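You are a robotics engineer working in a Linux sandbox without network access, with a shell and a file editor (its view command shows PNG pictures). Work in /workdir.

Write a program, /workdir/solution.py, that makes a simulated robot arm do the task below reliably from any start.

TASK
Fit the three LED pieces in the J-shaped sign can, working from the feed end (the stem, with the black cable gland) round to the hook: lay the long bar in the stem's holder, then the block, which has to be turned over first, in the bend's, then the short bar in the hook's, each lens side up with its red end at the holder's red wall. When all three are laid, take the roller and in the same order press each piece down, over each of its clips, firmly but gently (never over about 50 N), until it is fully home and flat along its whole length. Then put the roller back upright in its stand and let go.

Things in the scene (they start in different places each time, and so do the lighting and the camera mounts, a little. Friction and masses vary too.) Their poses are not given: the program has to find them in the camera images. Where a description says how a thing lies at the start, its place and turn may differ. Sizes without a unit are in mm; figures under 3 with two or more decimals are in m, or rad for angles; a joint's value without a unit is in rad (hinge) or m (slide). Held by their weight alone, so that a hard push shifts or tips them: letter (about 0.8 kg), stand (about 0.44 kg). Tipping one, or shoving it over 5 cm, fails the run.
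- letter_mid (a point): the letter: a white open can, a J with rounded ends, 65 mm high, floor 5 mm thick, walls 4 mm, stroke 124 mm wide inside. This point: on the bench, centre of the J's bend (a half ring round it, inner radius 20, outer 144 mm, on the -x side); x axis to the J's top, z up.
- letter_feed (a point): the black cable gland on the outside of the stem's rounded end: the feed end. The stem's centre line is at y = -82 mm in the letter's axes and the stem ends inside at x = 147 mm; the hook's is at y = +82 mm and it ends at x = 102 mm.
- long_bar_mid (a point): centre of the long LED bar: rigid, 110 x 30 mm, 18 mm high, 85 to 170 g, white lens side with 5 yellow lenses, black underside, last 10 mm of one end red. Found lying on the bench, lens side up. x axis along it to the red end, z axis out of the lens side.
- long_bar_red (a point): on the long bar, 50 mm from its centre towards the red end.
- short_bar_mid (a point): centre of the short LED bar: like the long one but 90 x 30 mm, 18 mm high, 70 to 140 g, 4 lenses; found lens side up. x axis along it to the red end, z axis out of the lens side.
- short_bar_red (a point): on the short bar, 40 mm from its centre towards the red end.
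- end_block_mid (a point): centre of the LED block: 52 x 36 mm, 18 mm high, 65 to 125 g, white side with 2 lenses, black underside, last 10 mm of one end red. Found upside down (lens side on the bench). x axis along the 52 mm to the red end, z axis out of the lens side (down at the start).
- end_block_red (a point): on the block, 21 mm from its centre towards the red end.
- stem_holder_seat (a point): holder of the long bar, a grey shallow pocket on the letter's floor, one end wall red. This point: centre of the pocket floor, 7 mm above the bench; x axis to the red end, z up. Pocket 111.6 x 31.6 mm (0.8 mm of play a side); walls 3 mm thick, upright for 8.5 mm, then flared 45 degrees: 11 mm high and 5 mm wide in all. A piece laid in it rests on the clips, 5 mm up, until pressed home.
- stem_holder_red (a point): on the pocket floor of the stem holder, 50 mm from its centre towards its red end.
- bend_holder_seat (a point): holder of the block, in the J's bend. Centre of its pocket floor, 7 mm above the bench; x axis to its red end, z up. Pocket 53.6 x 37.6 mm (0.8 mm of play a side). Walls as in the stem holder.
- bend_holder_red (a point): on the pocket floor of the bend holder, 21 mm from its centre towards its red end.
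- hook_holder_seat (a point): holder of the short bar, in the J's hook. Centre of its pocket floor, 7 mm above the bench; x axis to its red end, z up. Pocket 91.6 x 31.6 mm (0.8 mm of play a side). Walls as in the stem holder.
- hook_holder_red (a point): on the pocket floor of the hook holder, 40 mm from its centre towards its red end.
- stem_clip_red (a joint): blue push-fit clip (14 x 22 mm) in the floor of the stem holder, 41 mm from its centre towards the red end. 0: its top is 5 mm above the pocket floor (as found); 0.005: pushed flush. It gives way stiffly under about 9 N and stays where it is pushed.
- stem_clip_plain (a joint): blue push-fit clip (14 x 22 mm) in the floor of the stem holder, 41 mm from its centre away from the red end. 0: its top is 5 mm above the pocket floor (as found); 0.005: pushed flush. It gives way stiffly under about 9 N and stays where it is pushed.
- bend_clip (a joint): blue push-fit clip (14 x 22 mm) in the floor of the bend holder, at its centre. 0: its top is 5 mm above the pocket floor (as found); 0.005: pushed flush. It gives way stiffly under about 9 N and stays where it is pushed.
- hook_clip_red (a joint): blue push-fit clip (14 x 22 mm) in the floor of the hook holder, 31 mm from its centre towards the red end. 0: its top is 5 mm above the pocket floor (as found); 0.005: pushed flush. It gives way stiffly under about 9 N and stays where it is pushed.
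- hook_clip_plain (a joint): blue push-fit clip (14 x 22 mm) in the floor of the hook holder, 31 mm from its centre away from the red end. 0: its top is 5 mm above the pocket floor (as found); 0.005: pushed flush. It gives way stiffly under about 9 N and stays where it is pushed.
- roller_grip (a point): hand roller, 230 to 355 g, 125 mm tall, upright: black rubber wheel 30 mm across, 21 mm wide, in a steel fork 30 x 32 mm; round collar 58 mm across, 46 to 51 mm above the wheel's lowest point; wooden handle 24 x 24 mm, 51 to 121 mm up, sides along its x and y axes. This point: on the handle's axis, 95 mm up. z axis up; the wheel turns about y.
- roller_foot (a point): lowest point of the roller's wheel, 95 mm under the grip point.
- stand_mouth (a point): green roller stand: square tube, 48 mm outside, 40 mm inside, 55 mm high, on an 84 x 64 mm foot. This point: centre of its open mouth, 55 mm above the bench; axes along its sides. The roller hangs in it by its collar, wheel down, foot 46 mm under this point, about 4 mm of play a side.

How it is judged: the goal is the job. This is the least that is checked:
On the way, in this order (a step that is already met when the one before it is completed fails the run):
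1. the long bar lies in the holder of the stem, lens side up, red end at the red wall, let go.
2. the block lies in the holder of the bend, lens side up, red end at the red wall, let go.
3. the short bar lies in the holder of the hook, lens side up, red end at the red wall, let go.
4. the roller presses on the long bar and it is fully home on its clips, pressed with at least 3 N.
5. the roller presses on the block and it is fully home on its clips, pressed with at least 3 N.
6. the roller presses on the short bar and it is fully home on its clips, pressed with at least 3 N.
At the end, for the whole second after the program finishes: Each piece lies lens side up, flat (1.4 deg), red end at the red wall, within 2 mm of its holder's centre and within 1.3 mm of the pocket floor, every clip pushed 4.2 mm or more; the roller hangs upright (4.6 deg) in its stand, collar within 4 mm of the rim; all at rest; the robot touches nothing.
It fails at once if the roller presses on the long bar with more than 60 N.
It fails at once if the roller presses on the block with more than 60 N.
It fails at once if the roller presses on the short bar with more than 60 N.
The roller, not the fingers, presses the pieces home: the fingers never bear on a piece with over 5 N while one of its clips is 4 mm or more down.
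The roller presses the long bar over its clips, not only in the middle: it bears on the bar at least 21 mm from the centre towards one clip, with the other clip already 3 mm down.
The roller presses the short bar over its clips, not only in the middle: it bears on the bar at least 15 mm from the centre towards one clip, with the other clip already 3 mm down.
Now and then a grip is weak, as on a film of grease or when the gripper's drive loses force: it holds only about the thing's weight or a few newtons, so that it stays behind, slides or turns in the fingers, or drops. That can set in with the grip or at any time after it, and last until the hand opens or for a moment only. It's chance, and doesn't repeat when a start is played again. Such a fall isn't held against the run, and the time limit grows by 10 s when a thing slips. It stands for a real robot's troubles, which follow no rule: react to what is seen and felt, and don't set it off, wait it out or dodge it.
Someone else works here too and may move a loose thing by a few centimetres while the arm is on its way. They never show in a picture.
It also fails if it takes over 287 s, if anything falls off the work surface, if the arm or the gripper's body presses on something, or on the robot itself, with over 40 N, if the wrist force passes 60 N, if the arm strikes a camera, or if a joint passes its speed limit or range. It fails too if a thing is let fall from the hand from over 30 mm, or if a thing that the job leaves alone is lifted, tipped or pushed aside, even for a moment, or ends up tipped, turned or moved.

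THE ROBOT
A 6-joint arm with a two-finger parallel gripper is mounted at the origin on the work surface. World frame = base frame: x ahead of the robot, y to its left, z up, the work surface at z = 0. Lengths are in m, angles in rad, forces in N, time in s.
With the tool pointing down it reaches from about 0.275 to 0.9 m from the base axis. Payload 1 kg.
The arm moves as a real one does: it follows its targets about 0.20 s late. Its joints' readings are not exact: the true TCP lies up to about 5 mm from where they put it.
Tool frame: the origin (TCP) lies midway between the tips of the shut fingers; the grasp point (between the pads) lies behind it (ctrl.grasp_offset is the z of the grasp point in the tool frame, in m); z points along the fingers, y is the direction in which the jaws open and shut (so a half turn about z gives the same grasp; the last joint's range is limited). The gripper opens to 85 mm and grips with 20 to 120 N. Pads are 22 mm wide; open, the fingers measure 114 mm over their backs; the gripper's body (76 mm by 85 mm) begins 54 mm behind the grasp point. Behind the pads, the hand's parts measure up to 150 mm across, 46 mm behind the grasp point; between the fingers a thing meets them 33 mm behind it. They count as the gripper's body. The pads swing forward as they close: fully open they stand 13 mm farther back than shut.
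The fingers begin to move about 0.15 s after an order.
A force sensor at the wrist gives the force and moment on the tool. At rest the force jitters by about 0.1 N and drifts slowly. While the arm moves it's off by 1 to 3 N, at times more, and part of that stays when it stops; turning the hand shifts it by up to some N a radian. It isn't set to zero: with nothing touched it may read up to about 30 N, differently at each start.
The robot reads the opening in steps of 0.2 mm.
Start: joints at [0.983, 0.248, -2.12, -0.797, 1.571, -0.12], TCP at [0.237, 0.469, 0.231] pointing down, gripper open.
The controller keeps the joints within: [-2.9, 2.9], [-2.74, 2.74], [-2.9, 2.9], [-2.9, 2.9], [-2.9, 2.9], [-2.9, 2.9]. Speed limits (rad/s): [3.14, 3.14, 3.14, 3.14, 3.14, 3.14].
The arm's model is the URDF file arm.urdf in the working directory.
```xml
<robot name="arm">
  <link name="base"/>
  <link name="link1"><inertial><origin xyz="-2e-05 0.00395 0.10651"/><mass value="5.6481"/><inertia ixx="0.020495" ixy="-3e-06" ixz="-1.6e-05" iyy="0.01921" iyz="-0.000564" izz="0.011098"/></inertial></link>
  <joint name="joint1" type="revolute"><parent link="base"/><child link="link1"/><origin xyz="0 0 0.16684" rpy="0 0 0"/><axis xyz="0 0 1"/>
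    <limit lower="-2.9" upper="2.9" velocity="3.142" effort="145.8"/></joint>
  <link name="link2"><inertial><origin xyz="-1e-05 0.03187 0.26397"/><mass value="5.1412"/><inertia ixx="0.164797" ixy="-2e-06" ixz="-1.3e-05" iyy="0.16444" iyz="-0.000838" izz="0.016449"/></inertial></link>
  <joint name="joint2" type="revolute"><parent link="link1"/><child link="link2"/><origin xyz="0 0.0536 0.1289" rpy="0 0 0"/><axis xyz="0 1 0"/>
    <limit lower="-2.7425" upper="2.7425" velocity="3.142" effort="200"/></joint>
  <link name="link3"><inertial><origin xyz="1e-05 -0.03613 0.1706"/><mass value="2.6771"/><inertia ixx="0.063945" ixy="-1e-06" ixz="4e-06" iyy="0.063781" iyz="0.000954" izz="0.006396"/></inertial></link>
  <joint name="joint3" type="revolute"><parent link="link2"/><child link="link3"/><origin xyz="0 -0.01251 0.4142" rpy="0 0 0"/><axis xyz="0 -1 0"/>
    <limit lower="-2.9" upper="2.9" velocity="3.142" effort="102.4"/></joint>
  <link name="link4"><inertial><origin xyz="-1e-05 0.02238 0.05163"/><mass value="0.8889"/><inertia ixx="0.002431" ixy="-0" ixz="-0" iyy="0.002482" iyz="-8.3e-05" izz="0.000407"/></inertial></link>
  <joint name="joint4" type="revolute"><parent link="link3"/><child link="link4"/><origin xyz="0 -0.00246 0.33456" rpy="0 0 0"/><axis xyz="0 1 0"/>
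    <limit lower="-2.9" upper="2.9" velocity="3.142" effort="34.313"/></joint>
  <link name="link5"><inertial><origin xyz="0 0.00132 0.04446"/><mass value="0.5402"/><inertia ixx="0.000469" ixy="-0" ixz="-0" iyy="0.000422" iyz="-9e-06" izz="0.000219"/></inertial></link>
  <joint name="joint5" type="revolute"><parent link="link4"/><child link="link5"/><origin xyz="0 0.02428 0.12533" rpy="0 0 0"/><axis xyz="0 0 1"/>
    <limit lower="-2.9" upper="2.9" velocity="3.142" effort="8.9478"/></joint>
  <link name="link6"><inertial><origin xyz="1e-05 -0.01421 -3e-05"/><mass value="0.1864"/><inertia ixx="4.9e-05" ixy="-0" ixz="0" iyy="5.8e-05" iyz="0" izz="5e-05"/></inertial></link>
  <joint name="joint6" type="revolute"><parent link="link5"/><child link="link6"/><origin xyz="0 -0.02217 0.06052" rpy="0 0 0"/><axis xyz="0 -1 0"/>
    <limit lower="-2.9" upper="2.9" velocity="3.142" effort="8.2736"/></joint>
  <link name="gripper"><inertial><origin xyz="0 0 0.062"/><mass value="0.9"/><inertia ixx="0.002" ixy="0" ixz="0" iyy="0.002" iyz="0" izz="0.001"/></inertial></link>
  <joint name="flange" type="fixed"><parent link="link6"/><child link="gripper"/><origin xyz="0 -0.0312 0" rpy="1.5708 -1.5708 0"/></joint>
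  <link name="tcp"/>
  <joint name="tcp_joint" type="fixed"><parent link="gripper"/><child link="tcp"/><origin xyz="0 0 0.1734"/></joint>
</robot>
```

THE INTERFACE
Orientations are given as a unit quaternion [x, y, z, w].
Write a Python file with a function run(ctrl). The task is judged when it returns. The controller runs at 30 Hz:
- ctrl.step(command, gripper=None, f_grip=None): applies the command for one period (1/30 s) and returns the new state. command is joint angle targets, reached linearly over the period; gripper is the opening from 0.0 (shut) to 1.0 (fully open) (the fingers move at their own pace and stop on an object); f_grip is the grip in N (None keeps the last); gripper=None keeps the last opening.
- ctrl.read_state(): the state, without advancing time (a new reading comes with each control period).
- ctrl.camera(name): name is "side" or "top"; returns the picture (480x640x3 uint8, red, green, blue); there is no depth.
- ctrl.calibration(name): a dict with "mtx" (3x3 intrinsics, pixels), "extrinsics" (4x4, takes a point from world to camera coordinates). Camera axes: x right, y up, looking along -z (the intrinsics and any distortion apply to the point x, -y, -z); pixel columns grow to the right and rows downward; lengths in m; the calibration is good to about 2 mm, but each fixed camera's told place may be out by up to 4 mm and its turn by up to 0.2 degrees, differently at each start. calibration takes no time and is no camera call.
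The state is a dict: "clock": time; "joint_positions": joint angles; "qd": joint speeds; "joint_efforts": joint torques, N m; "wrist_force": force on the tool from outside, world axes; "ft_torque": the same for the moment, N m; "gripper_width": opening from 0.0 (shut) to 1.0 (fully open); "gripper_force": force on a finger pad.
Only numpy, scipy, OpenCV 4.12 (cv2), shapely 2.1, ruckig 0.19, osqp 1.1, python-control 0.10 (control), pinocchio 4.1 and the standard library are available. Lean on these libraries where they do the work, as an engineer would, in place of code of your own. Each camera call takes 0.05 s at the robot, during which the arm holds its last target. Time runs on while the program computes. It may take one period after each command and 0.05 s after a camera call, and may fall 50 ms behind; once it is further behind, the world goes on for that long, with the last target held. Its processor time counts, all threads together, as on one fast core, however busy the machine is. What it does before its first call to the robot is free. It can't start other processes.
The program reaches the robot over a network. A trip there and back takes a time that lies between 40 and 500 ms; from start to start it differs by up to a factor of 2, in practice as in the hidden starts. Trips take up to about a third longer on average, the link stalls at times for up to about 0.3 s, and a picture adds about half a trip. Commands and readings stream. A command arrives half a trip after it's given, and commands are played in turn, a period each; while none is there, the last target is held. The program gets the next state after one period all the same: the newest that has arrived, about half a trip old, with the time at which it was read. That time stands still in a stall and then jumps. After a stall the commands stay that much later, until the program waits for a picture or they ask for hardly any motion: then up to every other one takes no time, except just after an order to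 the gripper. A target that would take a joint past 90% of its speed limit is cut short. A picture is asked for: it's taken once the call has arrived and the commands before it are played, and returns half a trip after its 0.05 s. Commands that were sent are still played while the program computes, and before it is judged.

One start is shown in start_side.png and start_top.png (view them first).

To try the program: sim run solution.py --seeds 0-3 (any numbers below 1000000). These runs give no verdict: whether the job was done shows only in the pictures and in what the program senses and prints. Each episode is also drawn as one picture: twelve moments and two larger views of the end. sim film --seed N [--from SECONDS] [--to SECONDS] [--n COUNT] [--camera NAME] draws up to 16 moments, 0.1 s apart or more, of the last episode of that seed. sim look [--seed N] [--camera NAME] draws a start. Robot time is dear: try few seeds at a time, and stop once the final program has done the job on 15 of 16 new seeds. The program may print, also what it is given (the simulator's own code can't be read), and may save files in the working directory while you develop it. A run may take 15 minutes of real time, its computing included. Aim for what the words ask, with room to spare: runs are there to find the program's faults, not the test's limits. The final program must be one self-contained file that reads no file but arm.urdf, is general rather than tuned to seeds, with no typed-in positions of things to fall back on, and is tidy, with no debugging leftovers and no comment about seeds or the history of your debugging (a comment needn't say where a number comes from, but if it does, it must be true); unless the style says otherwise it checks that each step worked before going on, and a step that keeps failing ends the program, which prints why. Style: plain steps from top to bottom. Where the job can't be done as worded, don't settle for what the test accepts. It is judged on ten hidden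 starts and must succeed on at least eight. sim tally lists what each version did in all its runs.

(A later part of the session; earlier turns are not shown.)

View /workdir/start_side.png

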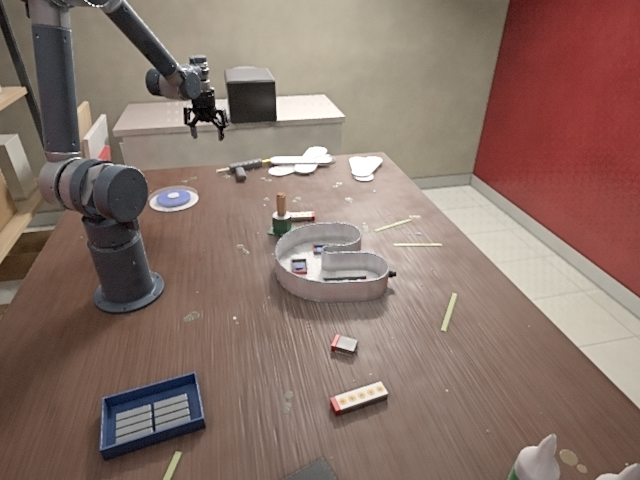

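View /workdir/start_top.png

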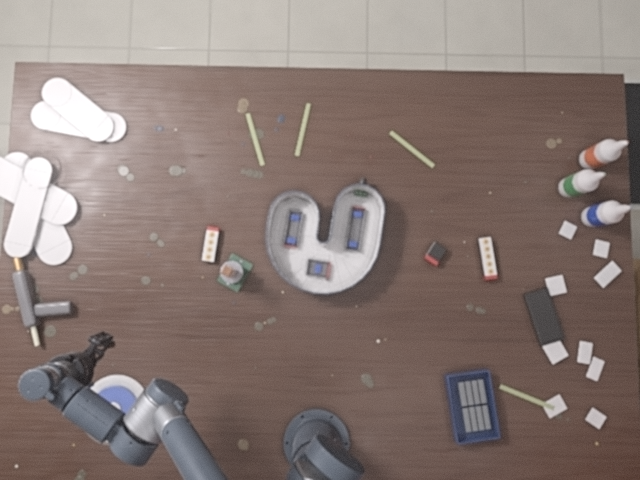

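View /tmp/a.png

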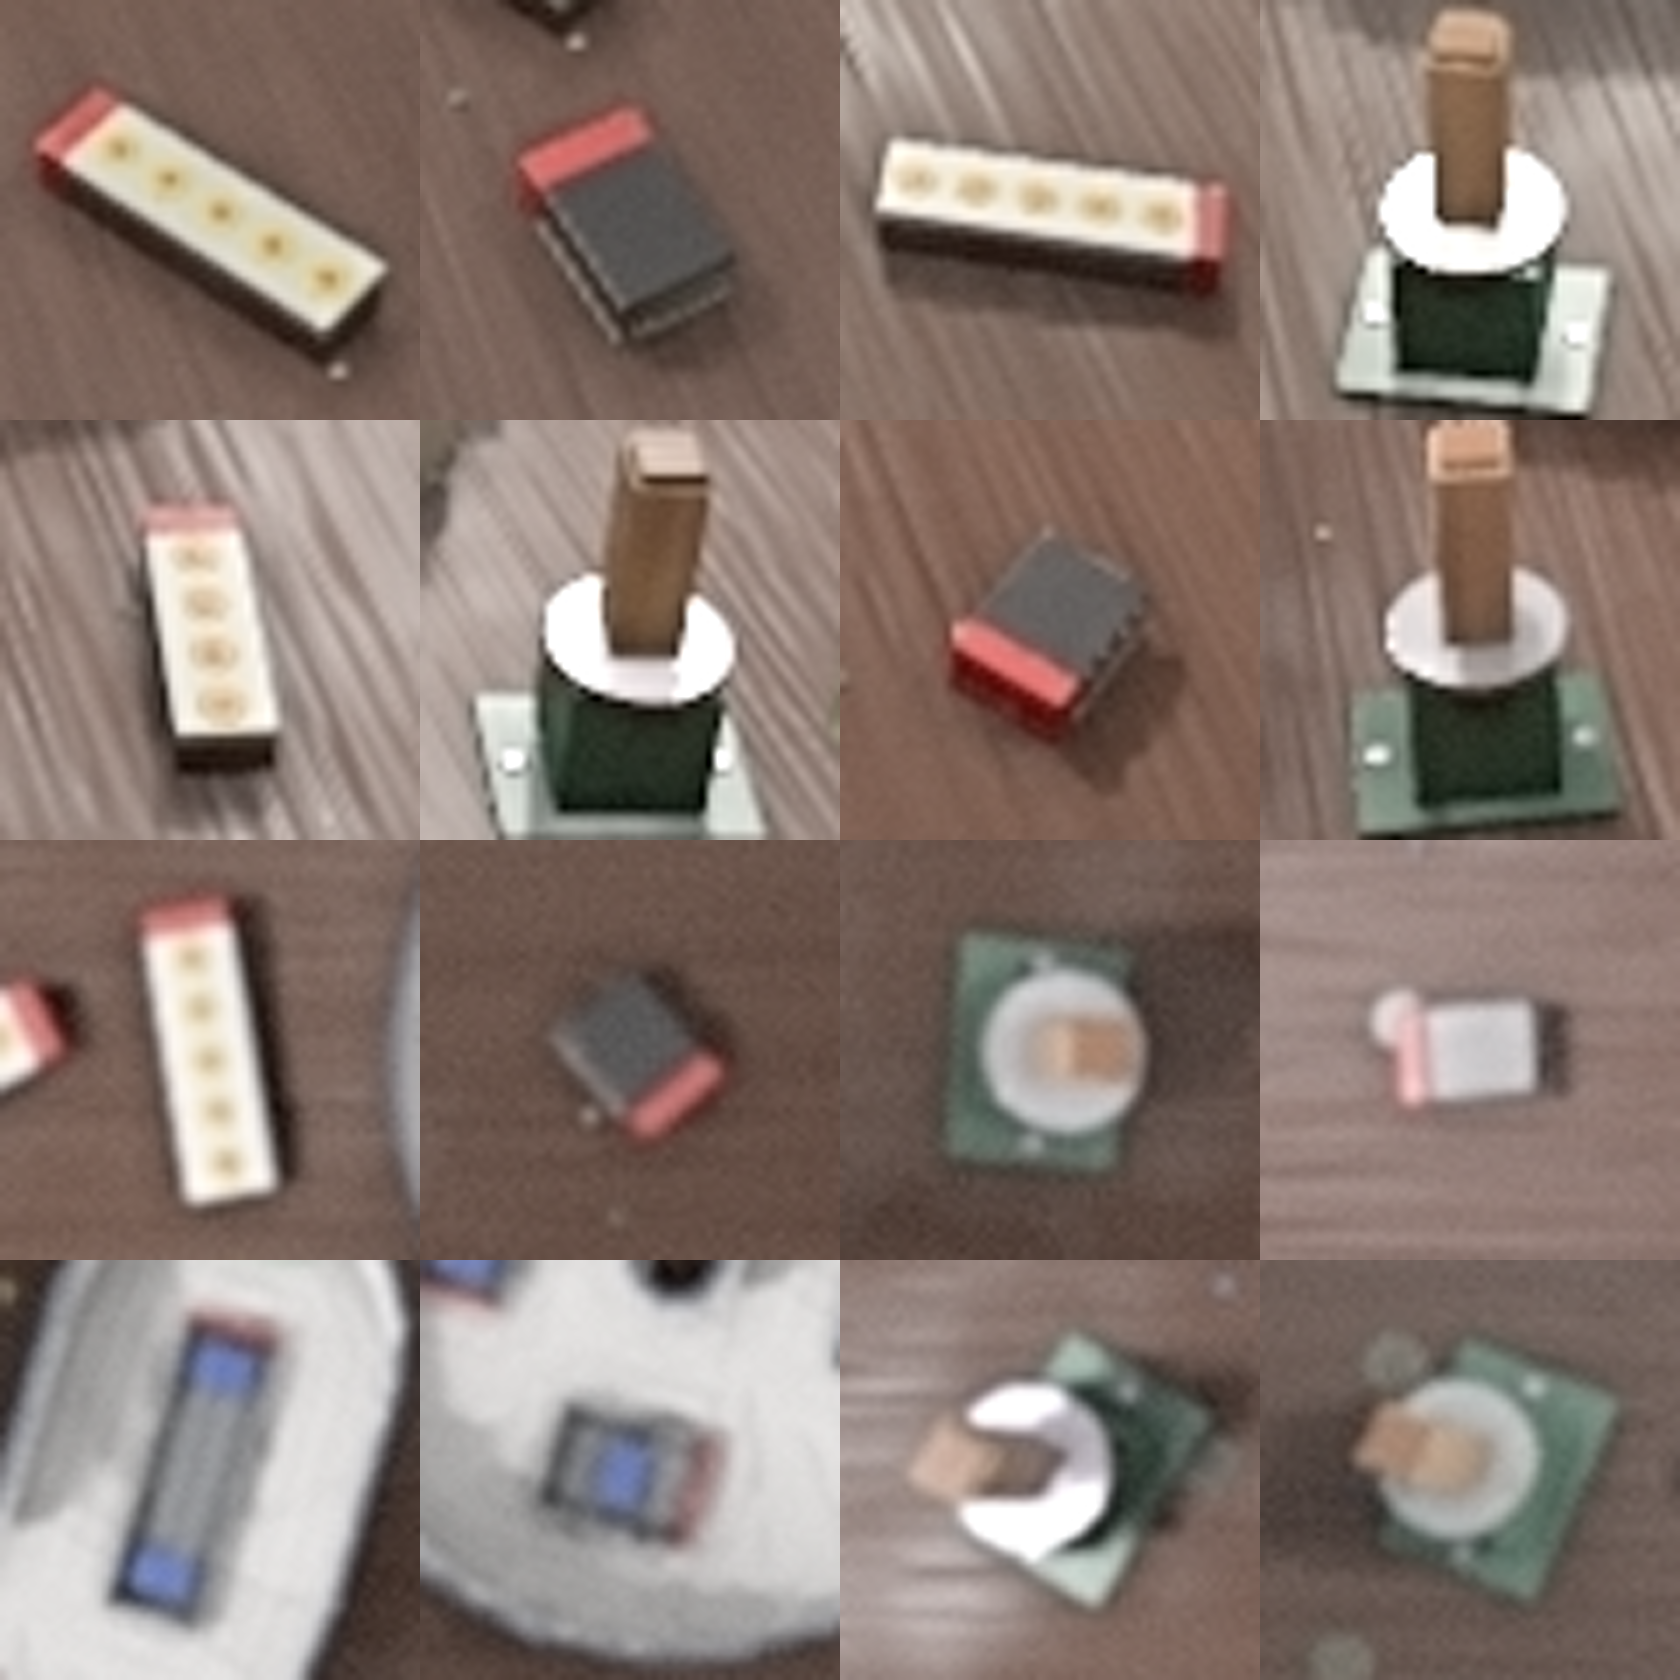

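```bash
cd /workdir; cat > exp1.py <<'E'
import numpy as np, pickle, pinocchio as pin
from scipy.spatial.transform import Rotation as Rot
M=pin.buildModelFromUrdf('arm.urdf'); D=M.createData(); TCP=M.getFrameId('tcp')
def fk(q):
    pin.framesForwardKinematics(M,D,q); return D.oMf[TCP].homogeneous.copy()
def ik(T,q):
    q=q.copy()
    for i in range(60):
        C=fk(q); e=np.r_[T[:3,3]-C[:3,3],pin.log3(T[:3,:3]@C[:3,:3].T)]
        if np.abs(e).max()<1e-6: break
        J=pin.computeFrameJacobian(M,D,q,TCP,pin.LOCAL_WORLD_ALIGNED)
        d=np.linalg.solve(J,e); q+=d*min(1,0.4/np.abs(d).max())
    return q
def down(x,y,z,a=0):
    T=np.eye(4); T[:3,:3]=Rot.from_euler('xz',[np.pi,a]).as_matrix(); T[:3,3]=x,y,z; return T
def run(ctrl):
    L=[]; s=ctrl.read_state(); S={'q':s['joint_positions'].copy()}
    def step(q,**k):
        s=ctrl.step(q,**k); S['q']=q
        L.append(np.r_[s['clock'],fk(q)[:3,3],fk(s['joint_positions'])[:3,3],s['wrist_force'],s['ft_torque'],s['gripper_width'],s['gripper_force'],q,s['joint_positions']]); return s
    def hold(n,**k):
        for i in range(n): s=step(S['q'],**k)
        return s
    def go(T,t):
        q0=S['q']; q1=ik(T,q0)
        for u in np.linspace(0,1,int(t*30))[1:]: step(q0+(q1-q0)*u**3*(10-15*u+6*u*u))
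    hold(10,gripper=0.6,f_grip=60)
    for x,y,v in ((0.30,0.2,0.004),(0.30,0.2,0.010),(0.3,0.3,0.015)):
        go(down(x,y,0.08,np.pi),1.5); go(down(x,y,0.012,np.pi),1.0); f0=hold(15)['wrist_force']; z=0.012
        while z>-0.02:
            z-=v/30; s=step(ik(down(x,y,z,np.pi),S['q']))
            if s['wrist_force'][2]-f0[2]>4: break
        hold(20)
        go(down(x,y,0.02,np.pi),0.6); hold(10)
    hold(30,gripper=0.0); hold(30,gripper=1.0)
    np.save('data/exp1.npy',np.array(L))
E
python -c "
from exp1 import *
q=np.array([0.983, 0.248, -2.12, -0.797, 1.571, -0.12]);print(fk(q).round(3)); print(ik(down(.3,.2,.08,np.pi),q))
for i in range(1,7): print(D.oMi[i].translation)"
sim run exp1.py --seeds 2
python - <<'E'
import numpy as np
np.set_printoptions(precision=2,suppress=True,linewidth=200)
L=np.load('/workdir/data/exp1.npy')
for i,r in enumerate(L):
    if i%4==0 or (r[6]<0.004 and i%2==0): print(i,'%.2f'%r[0],r[1:4]*1e3,(r[4:7]-r[1:4])*1e3,r[7:10]-L[0,7:10],(r[10:13]-L[0,10:13])*1e3//1,r[13:15]*[85,1])
E
```

```text
[[ 0.451  0.893 -0.     0.237]
 [ 0.893 -0.451 -0.     0.469]
 [-0.    -0.    -1.     0.231]
 [ 0.     0.     0.     1.   ]]
[ 0.41262349  0.61548268 -2.73679106 -1.78147889  1.57079969 -2.72897283]
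[0.      0.      0.16684]
[-0.02149435  0.04910145  0.29574   ]
[0.2025913  0.13353968 0.63393217]
[0.13948465 0.10322912 0.30676973]
[0.24455933 0.17573044 0.30676991]
[0.3        0.19999989 0.2846    ]
seed 2: stopped at 20.63 s: the force at the wrist passed 60 N (20.63 s)
  peaks (forces smoothed over 0.04 s; joint_speed as a share of its limit): {'wrist_N': 60.04, 'joint_speed': 0.9}
seed 2 drawn, picture: /workdir/pics/film_18_2.png
1 run
Traceback (most recent call last):
  File "<stdin>", line 3, in <module>
FileNotFoundError: [Errno 2] No such file or directory: '/workdir/data/exp1.npy'
```

View /workdir/pics/film_18_2.png

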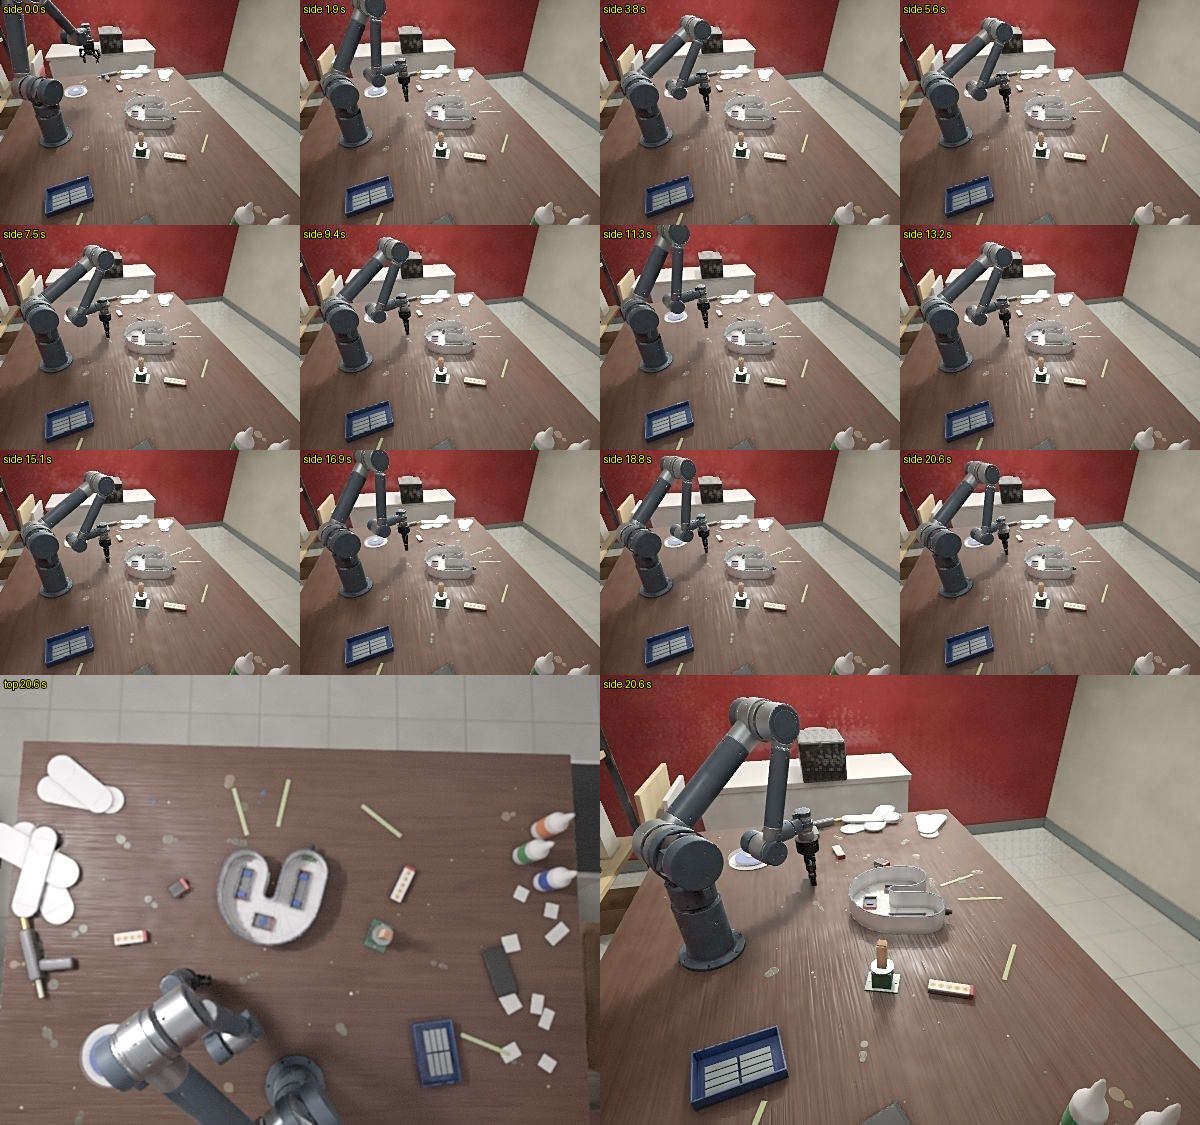

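```bash
cd /workdir; sed -i 's/for x,y,v in .*/for x,y,v in ((0.30,0.3,0.003),(0.30,0.3,0.007)):/; s/        go(down(x,y,0.02,np.pi),0.6); hold(10)/        go(down(x,y,0.02,np.pi),0.6); hold(10); np.save("data\/exp1.npy",np.array(L))/; s/0.08,np.pi),1.5)/0.08,np.pi),2.5)/' exp1.py
sim run exp1.py --seeds 2
python - <<'E'
import numpy as np
np.set_printoptions(precision=2,suppress=True,linewidth=200)
L=np.load('/workdir/data/exp1.npy')
for i,r in enumerate(L):
    if i%5==0 or (r[9]-L[0,9]>3): print(i,'%.2f'%r[0],r[1:4]*1e3,(r[4:7]-r[1:4])*1e3,r[7:10]-L[0,7:10],(r[10:13]-L[0,10:13])*1e3//1,r[13:15]*[85,1])
E
```

```text
seed 2: ran (23.24 s)
  peaks (forces smoothed over 0.04 s; joint_speed as a share of its limit): {'wrist_N': 31.73, 'joint_speed': 0.57}
seed 2 drawn, picture: /workdir/pics/film_19_2.png
1 run
0 0.00 [235.69 467.06 227.09] [0. 0. 0.] [0. 0. 0.] [0. 0. 0.] [84.98  0.  ]
5 0.17 [235.69 467.06 227.09] [0.02 0.03 0.03] [-0.01  0.05 -0.03] [  1. -14.  -9.] [84.98  0.  ]
10 0.34 [235.7  467.05 227.09] [0.01 0.02 0.02] [-0.11 -0.07 -0.08] [2. 6. 2.] [64.73  0.  ]
15 0.51 [236.33 466.49 226.12] [-0.62  0.58  0.99] [ 0.01 -0.1   0.03] [  4.  -8. -16.] [50.96  0.  ]
20 0.68 [239.19 463.9  221.75] [-3.48  3.19  5.11] [ 0.09  0.23 -0.04] [  2. -15.   2.] [50.96  0.  ]
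25 0.84 [245.05 458.16 212.61] [-7.44  8.48 12.63] [0.12 0.26 0.6 ] [ 5. -4. -3.] [50.96  0.  ]
30 1.01 [253.72 448.53 198.63] [-11.93  13.81  19.69] [-0.19  0.38  0.72] [-8. 19. 10.] [50.96  0.  ]
35 1.18 [264.14 434.66 180.81] [-15.11  20.44  26.3 ] [-0.69 -0.05  0.12] [-50.  39. -12.] [50.96  0.  ]
40 1.33 [274.83 416.78 160.9 ] [-16.73  27.74  31.45] [ 0.13 -0.35 -0.95] [-91.  45. -19.] [50.96  0.  ]
45 1.51 [284.32 395.87 140.93] [-14.97  32.61  31.82] [ 0.45  0.53 -0.71] [-165.   39.   -1.] [50.96  0.  ]
50 1.68 [291.6  373.6  122.74] [-11.84  35.92  30.07] [ 0.38  0.79 -0.29] [-231.   29.    8.] [50.96  0.  ]
55 1.84 [296.35 351.96 107.61] [-7.79 36.28 26.  ] [ 1.03  0.68 -0.33] [-304.    6.    3.] [50.96  0.  ]
60 2.00 [298.87 332.89  96.11] [-4.13 34.61 21.41] [-1.16  1.54 -0.34] [-374.  -44.   39.] [50.96  0.  ]
65 2.17 [299.87 317.83  88.16] [-0.84 28.23 15.03] [-0.13  1.65 -0.26] [-421. -100.   54.] [50.96  0.  ]
70 2.34 [300.08 307.55  83.29] [ 1.04 21.3   9.95] [-0.24  0.85 -0.06] [-456. -147.   38.] [50.96  0.  ]
75 2.50 [300.04 301.96  80.83] [ 1.9  14.48  6.05] [-0.47  0.64 -0.12] [-473. -183.   60.] [50.96  0.  ]
80 2.67 [300.   300.12  80.05] [2.2  7.56 2.75] [-0.93  0.91 -0.33] [-479. -207.   86.] [50.96  0.  ]
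85 2.83 [300.02 300.02  79.8 ] [2.14 3.67 1.35] [-0.71  1.21 -0.28] [-456. -240.   79.] [50.96  0.  ]
90 3.00 [300.67 300.5   73.67] [0.3  0.84 6.7 ] [-0.46  0.78  0.1 ] [-485. -222.   87.] [50.96  0.  ]
95 3.17 [301.77 301.31  57.01] [-0.73 -0.3  20.55] [-0.46  0.7   0.52] [-454. -223.   72.] [50.96  0.  ]
100 3.33 [301.78 301.32  35.39] [-0.99 -0.64 31.06] [-0.07  0.47  0.55] [-470. -229.   79.] [50.96  0.  ]
105 3.51 [300.68 300.5   18.48] [-0.14 -0.08 27.85] [-0.05  1.17  0.66] [-456. -238.   84.] [50.96  0.  ]
110 3.67 [300.02 300.02  12.2 ] [-0.19 -0.16 15.44] [-0.65  0.15  0.09] [-464. -241.   79.] [50.96  0.  ]
115 3.84 [300. 300.  12.] [-1.11 -0.86  2.93] [-0.87  0.89  0.  ] [-463. -224.   85.] [50.96  0.  ]
120 4.01 [300. 300.  12.] [-0.3  -0.24  0.56] [-0.28  0.97 -0.03] [-453. -227.   78.] [50.96  0.  ]
125 4.17 [300. 300.  12.] [0.05 0.02 0.37] [-0.69  0.77  0.07] [-460. -241.   75.] [50.96  0.  ]
130 4.33 [300.  300.   11.7] [0.07 0.04 0.52] [-0.45  0.77  0.19] [-457. -234.   77.] [50.96  0.  ]
135 4.50 [300.  300.   11.2] [0.06 0.03 0.8 ] [-0.53  1.    0.33] [-460. -242.   88.] [50.96  0.  ]
140 4.67 [300.  300.   10.7] [0.02 0.   0.79] [-0.48  0.81  0.33] [-454. -224.   75.] [50.96  0.  ]
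145 4.84 [300.  300.   10.2] [ 0.01 -0.    0.78] [-0.4   1.01  0.14] [-456. -230.   92.] [50.96  0.  ]
150 5.01 [300.  300.    9.7] [ 0.01 -0.    0.78] [-0.42  0.73  0.02] [-470. -221.   70.] [50.96  0.  ]
155 5.17 [300.  300.    9.2] [ 0.01 -0.    0.8 ] [-0.52  0.74  0.05] [-461. -228.   73.] [50.96  0.  ]
160 5.34 [300.  300.    8.7] [ 0.01 -0.    0.78] [-0.58  0.82  0.16] [-473. -220.   70.] [50.96  0.  ]
165 5.50 [300.  300.    8.2] [ 0.01 -0.    0.8 ] [-0.74  0.81  0.12] [-461. -230.   92.] [50.96  0.  ]
170 5.67 [300.  300.    7.7] [ 0.01 -0.    0.78] [-0.58  0.81  0.14] [-465. -230.   55.] [50.96  0.  ]
175 5.83 [300.  300.    7.2] [ 0.01 -0.    0.81] [-0.54  0.86  0.28] [-463. -230.   91.] [50.96  0.  ]
180 6.01 [300.  300.    6.7] [ 0.01 -0.    0.78] [-0.63  0.83  0.22] [-451. -228.   78.] [50.96  0.  ]
185 6.17 [300.  300.    6.2] [ 0.01 -0.    0.78] [-0.55  0.94  0.31] [-466. -226.   81.] [50.96  0.  ]
190 6.34 [300.  300.    5.7] [ 0.01 -0.    0.78] [-0.5   0.88  0.12] [-459. -235.   62.] [50.96  0.  ]
195 6.51 [300.  300.    5.2] [ 0.01 -0.    0.78] [-0.59  0.79  0.17] [-464. -220.   84.] [50.96  0.  ]
200 6.67 [300.  300.    4.7] [ 0.01 -0.    0.8 ] [-0.68  0.72  0.03] [-464. -221.   85.] [50.96  0.  ]
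205 6.83 [300.  300.    4.2] [ 0.01 -0.    0.8 ] [-0.46  0.84  0.16] [-467. -235.   78.] [50.96  0.  ]
210 7.01 [300.  300.    3.7] [ 0.01 -0.    0.78] [-0.46  0.83  0.16] [-458. -235.   79.] [50.96  0.  ]
215 7.17 [300.  300.    3.2] [ 0.01 -0.    0.78] [-0.44  0.92  0.14] [-469. -233.   76.] [50.96  0.  ]
220 7.33 [300.  300.    2.7] [ 0.01 -0.    0.8 ] [-0.67  0.89  0.07] [-472. -239.   73.] [50.96  0.  ]
225 7.51 [300.  300.    2.2] [0.01 0.   0.78] [-0.52  0.88  0.03] [-455. -226.   80.] [50.96  0.  ]
230 7.67 [300.  300.    1.7] [ 0.01 -0.    0.8 ] [-0.56  0.91  0.17] [-459. -232.   70.] [50.96  0.  ]
235 7.84 [300.  300.    1.2] [ 0.01 -0.    0.78] [-0.83  0.71 -0.04] [-469. -232.   78.] [50.96  0.  ]
240 8.01 [300.  300.    0.7] [ 0.01 -0.    0.78] [-0.58  0.88  0.23] [-473. -231.   79.] [50.96  0.  ]
245 8.18 [300.  300.    0.2] [ 0.01 -0.    0.78] [-0.57  0.77  0.17] [-458. -230.   77.] [50.96  0.  ]
250 8.33 [300.  300.   -0.3] [ 0.01 -0.    0.8 ] [-0.61  0.83  0.08] [-474. -226.   93.] [50.96  0.  ]
255 8.51 [300.  300.   -0.8] [ 0.01 -0.    0.78] [-0.53  0.77  0.02] [-472. -226.   87.] [50.96  0.  ]
260 8.68 [300.  300.   -1.3] [ 0.01 -0.    0.78] [-0.43  0.91  0.17] [-454. -238.   82.] [50.96  0.  ]
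265 8.84 [300.  300.   -1.8] [ 0.01 -0.    0.78] [-0.54  0.74  0.23] [-473. -233.   86.] [50.96  0.  ]
270 9.00 [300.  300.   -2.3] [ 0.01 -0.    0.8 ] [-0.55  0.84  0.11] [-459. -223.   84.] [50.96  0.  ]
275 9.18 [300.  300.   -2.8] [ 0.01 -0.    0.78] [-0.44  0.84  0.  ] [-463. -225.   85.] [50.96  0.  ]
280 9.34 [300.  300.   -3.3] [ 0.01 -0.    0.78] [-0.45  0.88  0.17] [-453. -228.   73.] [50.96  0.  ]
285 9.51 [300.  300.   -3.8] [ 0.01 -0.    0.78] [-0.56  0.68  0.12] [-466. -210.   79.] [50.96  0.  ]
290 9.62 [300.  300.   -4.3] [ 0.01 -0.    0.95] [-0.58  0.78  0.07] [-461. -237.   83.] [50.96  0.  ]
295 9.84 [300.  300.   -4.8] [-0.   -0.02  0.83] [-0.58  0.75  0.17] [-453. -222.   73.] [50.96  0.  ]
300 10.00 [300.  300.   -5.3] [0.02 0.02 1.23] [-1.45 -0.01  2.49] [-570.  -64.  103.] [50.96  1.15]
301 10.04 [300.  300.   -5.4] [0.03 0.03 1.31] [-1.93 -0.38  3.79] [-640.   40.  116.] [50.96  1.83]
302 10.07 [300.  300.   -5.5] [0.03 0.03 1.4 ] [-2.3  -0.78  4.75] [-715.  129.  105.] [50.96  2.36]
303 10.11 [300.  300.   -5.5] [0.04 0.04 1.4 ] [-2.7  -1.    5.93] [-782.  209.  108.] [50.96  2.95]
304 10.14 [300.  300.   -5.5] [0.04 0.04 1.39] [-3.16 -1.24  7.21] [-861.  295.  102.] [50.96  3.58]
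305 10.18 [300.  300.   -5.5] [0.04 0.04 1.39] [-3.54 -1.42  8.26] [-925.  373.  108.] [50.96  4.07]
306 10.21 [300.  300.   -5.5] [0.04 0.04 1.38] [-3.97 -1.74  9.14] [-994.  448.   96.] [50.96  4.54]
307 10.23 [300.  300.   -5.5] [0.05 0.04 1.38] [-4.26 -1.93  9.86] [-1030.   491.    98.] [50.96  4.89]
308 10.28 [300.  300.   -5.5] [0.05 0.04 1.37] [-4.6  -2.12 10.88] [-1119.   600.   104.] [50.96  5.45]
309 10.31 [300.  300.   -5.5] [0.05 0.05 1.37] [-4.95 -2.34 11.9 ] [-1188.   673.    98.] [50.96  5.91]
310 10.34 [300.  300.   -5.5] [0.06 0.05 1.36] [-5.36 -2.54 12.81] [-1239.   734.    98.] [50.96  6.32]
311 10.38 [300.  300.   -5.5] [0.06 0.04 1.36] [-5.63 -2.61 13.33] [-1285.   789.   103.] [50.96  6.61]
312 10.41 [300.  300.   -5.5] [0.06 0.05 1.36] [-5.74 -2.71 13.8 ] [-1319.   817.   111.] [50.96  6.83]
313 10.44 [300.  300.   -5.5] [0.06 0.05 1.36] [-5.79 -2.83 14.07] [-1338.   861.   105.] [50.96  6.98]
314 10.47 [300.  300.   -5.5] [0.06 0.05 1.36] [-5.94 -2.9  14.11] [-1356.   864.    99.] [50.96  7.08]
315 10.51 [300.  300.   -5.5] [0.06 0.05 1.36] [-6.   -2.91 14.43] [-1367.   879.    88.] [50.96  7.15]
316 10.54 [300.  300.   -5.5] [0.06 0.05 1.35] [-6.09 -2.96 14.44] [-1368.   889.    96.] [50.96  7.2 ]
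317 10.57 [300.  300.   -5.5] [0.06 0.05 1.36] [-6.06 -2.95 14.49] [-1386.   896.   109.] [50.96  7.23]
318 10.60 [300.  300.   -5.5] [0.06 0.05 1.35] [-6.18 -2.96 14.61] [-1383.   909.    96.] [50.96  7.25]
319 10.63 [300.  300.   -5.5] [0.06 0.05 1.35] [-6.26 -3.   14.5 ] [-1399.   899.    99.] [50.96  7.27]
320 10.68 [300.  300.   -5.5] [0.06 0.05 1.35] [-6.05 -2.98 14.64] [-1400.   896.    91.] [50.96  7.28]
321 10.70 [300.  300.   -5.5] [0.06 0.05 1.35] [-6.07 -2.95 14.64] [-1393.   910.   102.] [50.96  7.29]
322 10.74 [300.  300.   -5.5] [0.06 0.05 1.35] [-6.26 -2.93 14.63] [-1393.   907.    96.] [50.96  7.29]
323 10.78 [300.   300.    -5.45] [0.06 0.05 1.31] [-6.17 -2.93 14.71] [-1399.   911.    99.] [50.96  7.3 ]
324 10.80 [300.01 300.01  -5.15] [0.05 0.04 1.  ] [-6.19 -3.   14.79] [-1392.   914.    96.] [50.96  7.3 ]
325 10.83 [300.04 300.03  -4.43] [0.02 0.02 0.29] [-6.21 -3.   14.7 ] [-1392.   910.   100.] [50.96  7.3 ]
326 10.88 [300.09 300.07  -3.22] [-0.03 -0.02 -0.93] [-6.21 -3.07 14.68] [-1401.   917.   100.] [50.96  7.3 ]
327 10.91 [300.14 300.11  -1.51] [-0.08 -0.06 -2.64] [-6.18 -3.1  14.65] [-1388.   910.   104.] [50.96  7.3 ]
328 10.94 [300.2  300.15   0.66] [-0.14 -0.1  -4.8 ] [-6.21 -2.99 14.69] [-1397.   900.    99.] [50.96  7.31]
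329 10.97 [300.25 300.18   3.17] [-0.18 -0.13 -7.32] [-6.26 -2.96 14.7 ] [-1389.   912.   106.] [50.96  7.31]
330 11.00 [300.27 300.2    5.91] [ -0.21  -0.15 -10.06] [-6.16 -2.96 14.7 ] [-1385.   921.   105.] [50.96  7.3 ]
331 11.03 [300.27 300.2    8.72] [ -0.21  -0.15 -12.86] [-5.89 -2.91 13.83] [-1353.   838.    97.] [50.96  6.89]
332 11.07 [300.25 300.18  11.44] [ -0.17  -0.12 -15.54] [-4.26 -1.68  6.69] [-1043.   478.    37.] [50.96  3.13]
335 11.18 [300.09 300.07  17.76] [  0.79   0.57 -18.55] [-0.98  0.8  -0.47] [-484. -203.   77.] [50.96  0.  ]
340 11.34 [300. 300.  20.] [ 1.26  0.95 -8.41] [-0.89  0.85 -0.07] [-457. -219.   72.] [50.96  0.  ]
345 11.51 [300. 300.  20.] [ 0.78  0.55 -1.37] [-0.48  0.85  0.14] [-464. -226.   84.] [50.96  0.  ]
350 11.67 [300. 300.  20.] [ 0.15  0.12 -0.4 ] [-0.54  0.93 -0.14] [-465. -226.   81.] [50.96  0.  ]
355 11.83 [300.03 300.02  20.28] [-0.04 -0.05 -0.52] [-0.4   0.76 -0.03] [-469. -228.   76.] [50.96  0.  ]
360 12.00 [300.16 300.12  21.56] [-0.18 -0.15 -1.59] [-0.4   0.83 -0.01] [-466. -224.   71.] [50.96  0.  ]
365 12.18 [300.41 300.3   24.29] [-0.37 -0.28 -3.48] [-0.38  0.97 -0.27] [-470. -213.   69.] [50.96  0.  ]
370 12.34 [300.76 300.56  28.58] [-0.52 -0.4  -5.78] [-0.41  0.8  -0.08] [-455. -229.   78.] [50.96  0.  ]
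375 12.50 [301.12 300.83  34.31] [-0.6  -0.46 -8.24] [-0.42  0.41 -0.26] [-463. -228.   79.] [50.96  0.  ]
380 12.68 [301.41 301.04  41.15] [-0.51 -0.39 -9.91] [-0.6   0.77  0.08] [-477. -228.   73.] [50.96  0.  ]
385 12.84 [301.54 301.14  48.62] [ -0.31  -0.24 -11.16] [-0.35  1.41  0.05] [-459. -242.   84.] [50.96  0.  ]
390 13.01 [301.48 301.09  56.19] [ -0.04  -0.04 -11.62] [-0.49  1.03 -0.23] [-466. -228.   88.] [50.96  0.  ]
395 13.18 [301.24 300.92  63.3 ] [  0.24   0.17 -11.24] [-0.49  0.75 -0.11] [-466. -244.   77.] [50.96  0.  ]
400 13.33 [300.9  300.66  69.45] [  0.46   0.33 -10.43] [-0.48  1.02 -0.28] [-462. -220.   71.] [50.96  0.  ]
405 13.51 [300.53 300.4   74.28] [ 0.52  0.38 -8.26] [-0.41  1.03  0.09] [-466. -234.   77.] [50.96  0.  ]
410 13.68 [300.24 300.18  77.58] [ 0.46  0.33 -6.03] [-0.31  0.76 -0.13] [-471. -229.   75.] [50.96  0.  ]
415 13.83 [300.06 300.05  79.37] [ 0.32  0.23 -3.89] [-0.47  0.67  0.06] [-454. -222.   73.] [50.96  0.  ]
420 14.00 [300.   300.    79.96] [ 0.14  0.1  -1.81] [-0.62  0.73 -0.1 ] [-468. -227.   70.] [50.96  0.  ]
425 14.17 [300.02 300.02  79.8 ] [-0.01 -0.02 -0.35] [-0.29  0.85  0.05] [-479. -228.   62.] [50.96  0.  ]
430 14.33 [300.67 300.5   73.67] [-0.68 -0.51  6.14] [-0.44  1.04  0.02] [-461. -231.   76.] [50.96  0.  ]
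435 14.51 [301.77 301.31  57.01] [-1.86 -1.37 20.8 ] [-0.65  0.59  0.01] [-472. -223.   70.] [50.96  0.  ]
440 14.68 [301.78 301.32  35.39] [-1.97 -1.43 30.3 ] [-0.58  1.17  0.49] [-475. -217.   78.] [50.96  0.  ]
445 14.83 [300.68 300.5   18.48] [-0.19 -0.16 29.24] [-0.77  1.07  0.23] [-458. -245.   75.] [50.96  0.  ]
450 15.01 [300.02 300.02  12.2 ] [-0.29 -0.24 14.95] [-0.89  0.59  0.08] [-463. -235.   73.] [50.96  0.  ]
455 15.18 [300. 300.  12.] [-1.07 -0.82  3.31] [-0.96  1.17 -0.39] [-450. -226.   83.] [50.96  0.  ]
460 15.33 [300. 300.  12.] [-0.33 -0.26  0.75] [-0.66  1.05  0.23] [-462. -245.   69.] [50.96  0.  ]
465 15.50 [300. 300.  12.] [0.03 0.01 0.4 ] [-0.58  1.    0.3 ] [-460. -231.   82.] [50.96  0.  ]
470 15.67 [300.  300.   11.3] [0.06 0.03 0.91] [-0.43  1.02  0.26] [-459. -232.   75.] [50.96  0.  ]
475 15.83 [300.   300.    10.13] [0.07 0.04 1.74] [-0.57  0.97  0.33] [-474. -237.   75.] [50.96  0.  ]
480 16.01 [300.   300.     8.97] [ 0.01 -0.    1.79] [-0.56  0.8   0.26] [-462. -249.   88.] [50.96  0.  ]
485 16.18 [300.  300.    7.8] [ 0.   -0.01  1.79] [-0.72  0.88  0.16] [-456. -225.   67.] [50.96  0.  ]
490 16.33 [300.   300.     6.63] [ 0.01 -0.    1.86] [-0.42  0.92  0.28] [-458. -238.   85.] [50.96  0.  ]
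495 16.51 [300.   300.     5.47] [0.02 0.   1.81] [-0.41  0.75  0.22] [-469. -229.   73.] [50.96  0.  ]
500 16.67 [300.  300.    4.3] [0.02 0.   1.87] [-0.55  0.92 -0.11] [-450. -220.   84.] [50.96  0.  ]
505 16.79 [300.   300.     3.13] [0.02 0.   2.17] [-0.58  0.71  0.06] [-465. -216.   80.] [50.96  0.  ]
510 17.01 [300.   300.     1.97] [-0.02 -0.03  1.93] [-0.45  0.82 -0.01] [-467. -236.   86.] [50.96  0.  ]
515 17.17 [300.  300.    0.8] [0.05 0.03 2.66] [-0.78  0.81  0.12] [-454. -215.   87.] [50.96  0.  ]
520 17.34 [300.   300.    -0.37] [0.02 0.01 2.73] [-0.59  1.06  0.12] [-458. -240.   93.] [50.96  0.  ]
525 17.50 [300.   300.    -1.53] [ 0.01 -0.    2.8 ] [-0.43  0.79 -0.14] [-464. -231.   80.] [50.96  0.  ]
530 17.68 [300.  300.   -2.7] [0.01 0.   2.74] [-0.58  0.82  0.03] [-469. -235.   77.] [50.96  0.  ]
535 17.83 [300.   300.    -3.87] [0.02 0.   2.81] [-0.48  1.02  0.11] [-461. -219.   84.] [50.96  0.  ]
540 18.01 [300.   300.    -5.03] [0.02 0.   2.75] [-0.64  0.8   0.19] [-453. -221.   72.] [50.96  0.  ]
545 18.17 [300.  300.   -6.2] [0.02 0.   2.81] [-0.4   0.8   0.18] [-464. -230.   72.] [50.96  0.  ]
549 18.31 [300.   300.    -7.13] [0.05 0.05 3.04] [-1.98 -0.47  4.42] [-708.  126.  111.] [50.96  2.02]
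550 18.33 [300.   300.    -7.13] [0.04 0.04 3.04] [-2.28 -0.63  5.38] [-717.  104.  109.] [50.96  2.55]
551 18.38 [300.   300.    -7.13] [0.06 0.05 3.02] [-3.97 -1.68  9.56] [-1034.   491.    94.] [50.96  4.72]
552 18.40 [300.   300.    -7.13] [0.06 0.05 3.01] [-4.37 -1.83 10.73] [-1083.   565.    84.] [50.96  5.27]
553 18.44 [300.   300.    -7.13] [0.07 0.05 2.99] [-5.6  -2.55 13.89] [-1305.   815.    88.] [50.96  6.81]
554 18.48 [300.   300.    -7.13] [0.08 0.05 2.98] [-6.46 -2.93 15.78] [-1430.   966.    72.] [50.96  7.85]
555 18.51 [300.   300.    -7.13] [0.08 0.06 2.97] [-7.24 -3.38 17.78] [-1596.  1135.    78.] [50.96  8.88]
556 18.53 [300.   300.    -7.13] [0.09 0.06 2.96] [-7.91 -3.81 19.4 ] [-1708.  1265.    84.] [50.96  9.68]
557 18.57 [300.   300.    -7.13] [0.1  0.06 2.95] [-8.74 -4.21 21.59] [-1849.  1430.    74.] [50.96 10.74]
558 18.60 [300.   300.    -7.13] [0.1  0.06 2.94] [-9.55 -4.71 23.57] [-1980.  1585.    65.] [50.96 11.76]
559 18.63 [300.   300.    -7.13] [0.1  0.06 2.93] [-10.18  -5.07  25.23] [-2094.  1718.    64.] [50.96 12.55]
560 18.67 [300.   300.    -7.13] [0.13 0.08 2.93] [-10.39  -5.15  25.93] [-2138.  1753.    23.] [50.96 12.81]
561 18.71 [300.   300.    -7.13] [0.13 0.08 2.92] [-11.19  -5.58  27.68] [-2278.  1927.    31.] [50.96 13.78]
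562 18.74 [300.   300.    -7.13] [0.13 0.08 2.92] [-11.3   -5.65  27.99] [-2297.  1954.    25.] [50.96 13.9 ]
563 18.77 [300.   300.    -7.13] [0.13 0.08 2.92] [-11.5   -5.71  28.25] [-2316.  1980.    29.] [50.96 14.03]
564 18.81 [300.   300.    -7.13] [0.14 0.08 2.92] [-11.59  -5.88  28.51] [-2331.  2001.    27.] [50.96 14.15]
565 18.84 [300.   300.    -7.13] [0.13 0.08 2.92] [-11.59  -5.89  28.59] [-2349.  2007.    26.] [50.96 14.23]
566 18.88 [300.   300.    -7.13] [0.14 0.08 2.92] [-11.76  -5.9   28.7 ] [-2357.  2018.    19.] [50.96 14.29]
567 18.90 [300.   300.    -7.13] [0.14 0.08 2.92] [-11.77  -5.91  28.79] [-2374.  2024.    12.] [50.96 14.32]
568 18.94 [300.   300.    -7.13] [0.14 0.08 2.92] [-11.76  -5.92  28.87] [-2377.  2034.    32.] [50.96 14.35]
569 18.97 [300.   300.    -7.13] [0.14 0.08 2.92] [-11.77  -5.88  28.9 ] [-2375.  2035.    40.] [50.96 14.37]
570 18.97 [300.   300.    -7.08] [0.13 0.08 2.86] [-11.77  -5.88  28.9 ] [-2375.  2035.    40.] [50.96 14.37]
571 18.97 [300.02 300.01  -6.76] [0.12 0.07 2.54] [-11.77  -5.88  28.9 ] [-2375.  2035.    40.] [50.96 14.37]
572 18.97 [300.05 300.04  -6.  ] [0.09 0.04 1.78] [-11.77  -5.88  28.9 ] [-2375.  2035.    40.] [50.96 14.37]
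573 18.97 [300.1  300.07  -4.71] [0.04 0.01 0.49] [-11.77  -5.88  28.9 ] [-2375.  2035.    40.] [50.96 14.37]
574 18.97 [300.16 300.12  -2.88] [-0.03 -0.04 -1.34] [-11.77  -5.88  28.9 ] [-2375.  2035.    40.] [50.96 14.37]
575 19.18 [300.23 300.17  -0.58] [-0.09 -0.09 -3.64] [-11.95  -5.94  29.03] [-2386.  2050.    21.] [50.96 14.41]
576 19.21 [300.28 300.21   2.1 ] [-0.14 -0.13 -6.32] [-11.89  -5.9   29.04] [-2387.  2050.    19.] [50.96 14.42]
577 19.24 [300.31 300.23   5.01] [-0.17 -0.15 -9.23] [-11.91  -6.06  29.1 ] [-2391.  2050.    36.] [50.96 14.41]
578 19.27 [300.31 300.23   8.  ] [ -0.17  -0.15 -12.22] [-11.93  -6.09  28.96] [-2376.  2038.    20.] [50.96 14.41]
579 19.31 [300.28 300.21  10.9 ] [ -0.14  -0.13 -15.12] [-11.87  -5.96  29.  ] [-2376.  2055.    13.] [50.96 14.42]
580 19.33 [300.23 300.17  13.55] [ -0.09  -0.09 -17.77] [-11.87  -6.01  29.  ] [-2384.  2048.    27.] [50.96 14.41]
581 19.38 [300.16 300.12  15.83] [ -0.03  -0.04 -20.04] [-11.85  -5.97  28.95] [-2384.  2043.    25.] [50.96 14.41]
582 19.40 [300.1  300.07  17.62] [  0.03   0.   -21.83] [-11.51  -5.77  27.77] [-2317.  1974.    23.] [50.96 13.8 ]
583 19.44 [300.05 300.04  18.89] [  0.11   0.05 -23.05] [-8.65 -4.01 17.72] [-1832.  1402.   -46.] [50.96  8.9 ]
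584 19.47 [300.02 300.01  19.64] [  0.11   0.06 -23.75] [-5.35 -2.1   9.23] [-1256.   730.   -34.] [50.96  4.43]
585 19.51 [300.   300.    19.95] [  0.45   0.3  -23.6 ] [-0.16  1.04 -1.41] [-446. -259.   77.] [50.96  0.  ]
590 19.68 [300. 300.  20.] [  1.54   1.08 -11.68] [-0.28  0.5   0.07] [-469. -239.   80.] [50.96  0.  ]
595 19.83 [300. 300.  20.] [ 1.    0.81 -2.49] [-0.64  0.74  0.28] [-450. -225.   98.] [50.96  0.  ]
600 20.01 [300. 300.  20.] [ 0.27  0.16 -0.51] [-0.55  0.72 -0.14] [-484. -221.   79.] [50.96  0.  ]
605 20.18 [300. 300.  20.] [-0.    0.   -0.28] [-0.53  0.94 -0.27] [-454. -219.   72.] [40.36  0.  ]
610 20.34 [300. 300.  20.] [-0.02 -0.03 -0.14] [-0.55  0.74 -0.24] [-460. -224.   78.] [15.35  0.  ]
615 20.50 [300. 300.  20.] [-0.   -0.02 -0.06] [-0.54  0.91 -0.21] [-466. -230.   74.] [0. 0.]
620 20.67 [300. 300.  20.] [ 0.   -0.01 -0.02] [-0.55  0.82 -0.2 ] [-464. -223.   81.] [0. 0.]
625 20.83 [300. 300.  20.] [ 0.01 -0.01 -0.  ] [-0.54  0.85 -0.24] [-455. -234.   93.] [0. 0.]
630 21.00 [300. 300.  20.] [ 0.   -0.01 -0.  ] [-0.56  0.86 -0.14] [-455. -222.   84.] [0. 0.]
635 21.17 [300. 300.  20.] [ 0.   -0.01 -0.  ] [-0.56  0.81 -0.07] [-468. -235.   85.] [9.5 0. ]
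640 21.33 [300. 300.  20.] [ 0.01 -0.01 -0.  ] [-0.59  0.88 -0.03] [-468. -230.   78.] [34.34  0.  ]
645 21.51 [300. 300.  20.] [ 0.   -0.01 -0.  ] [-0.58  0.89 -0.21] [-464. -231.   65.] [60.14  0.  ]
650 21.68 [300. 300.  20.] [ 0.   -0.01 -0.  ] [-0.52  0.88 -0.2 ] [-470. -228.   78.] [82.93  0.  ]
655 21.83 [300. 300.  20.] [ 0.01 -0.    0.01] [-0.42  0.78 -0.21] [-461. -222.   76.] [84.98  0.  ]
```

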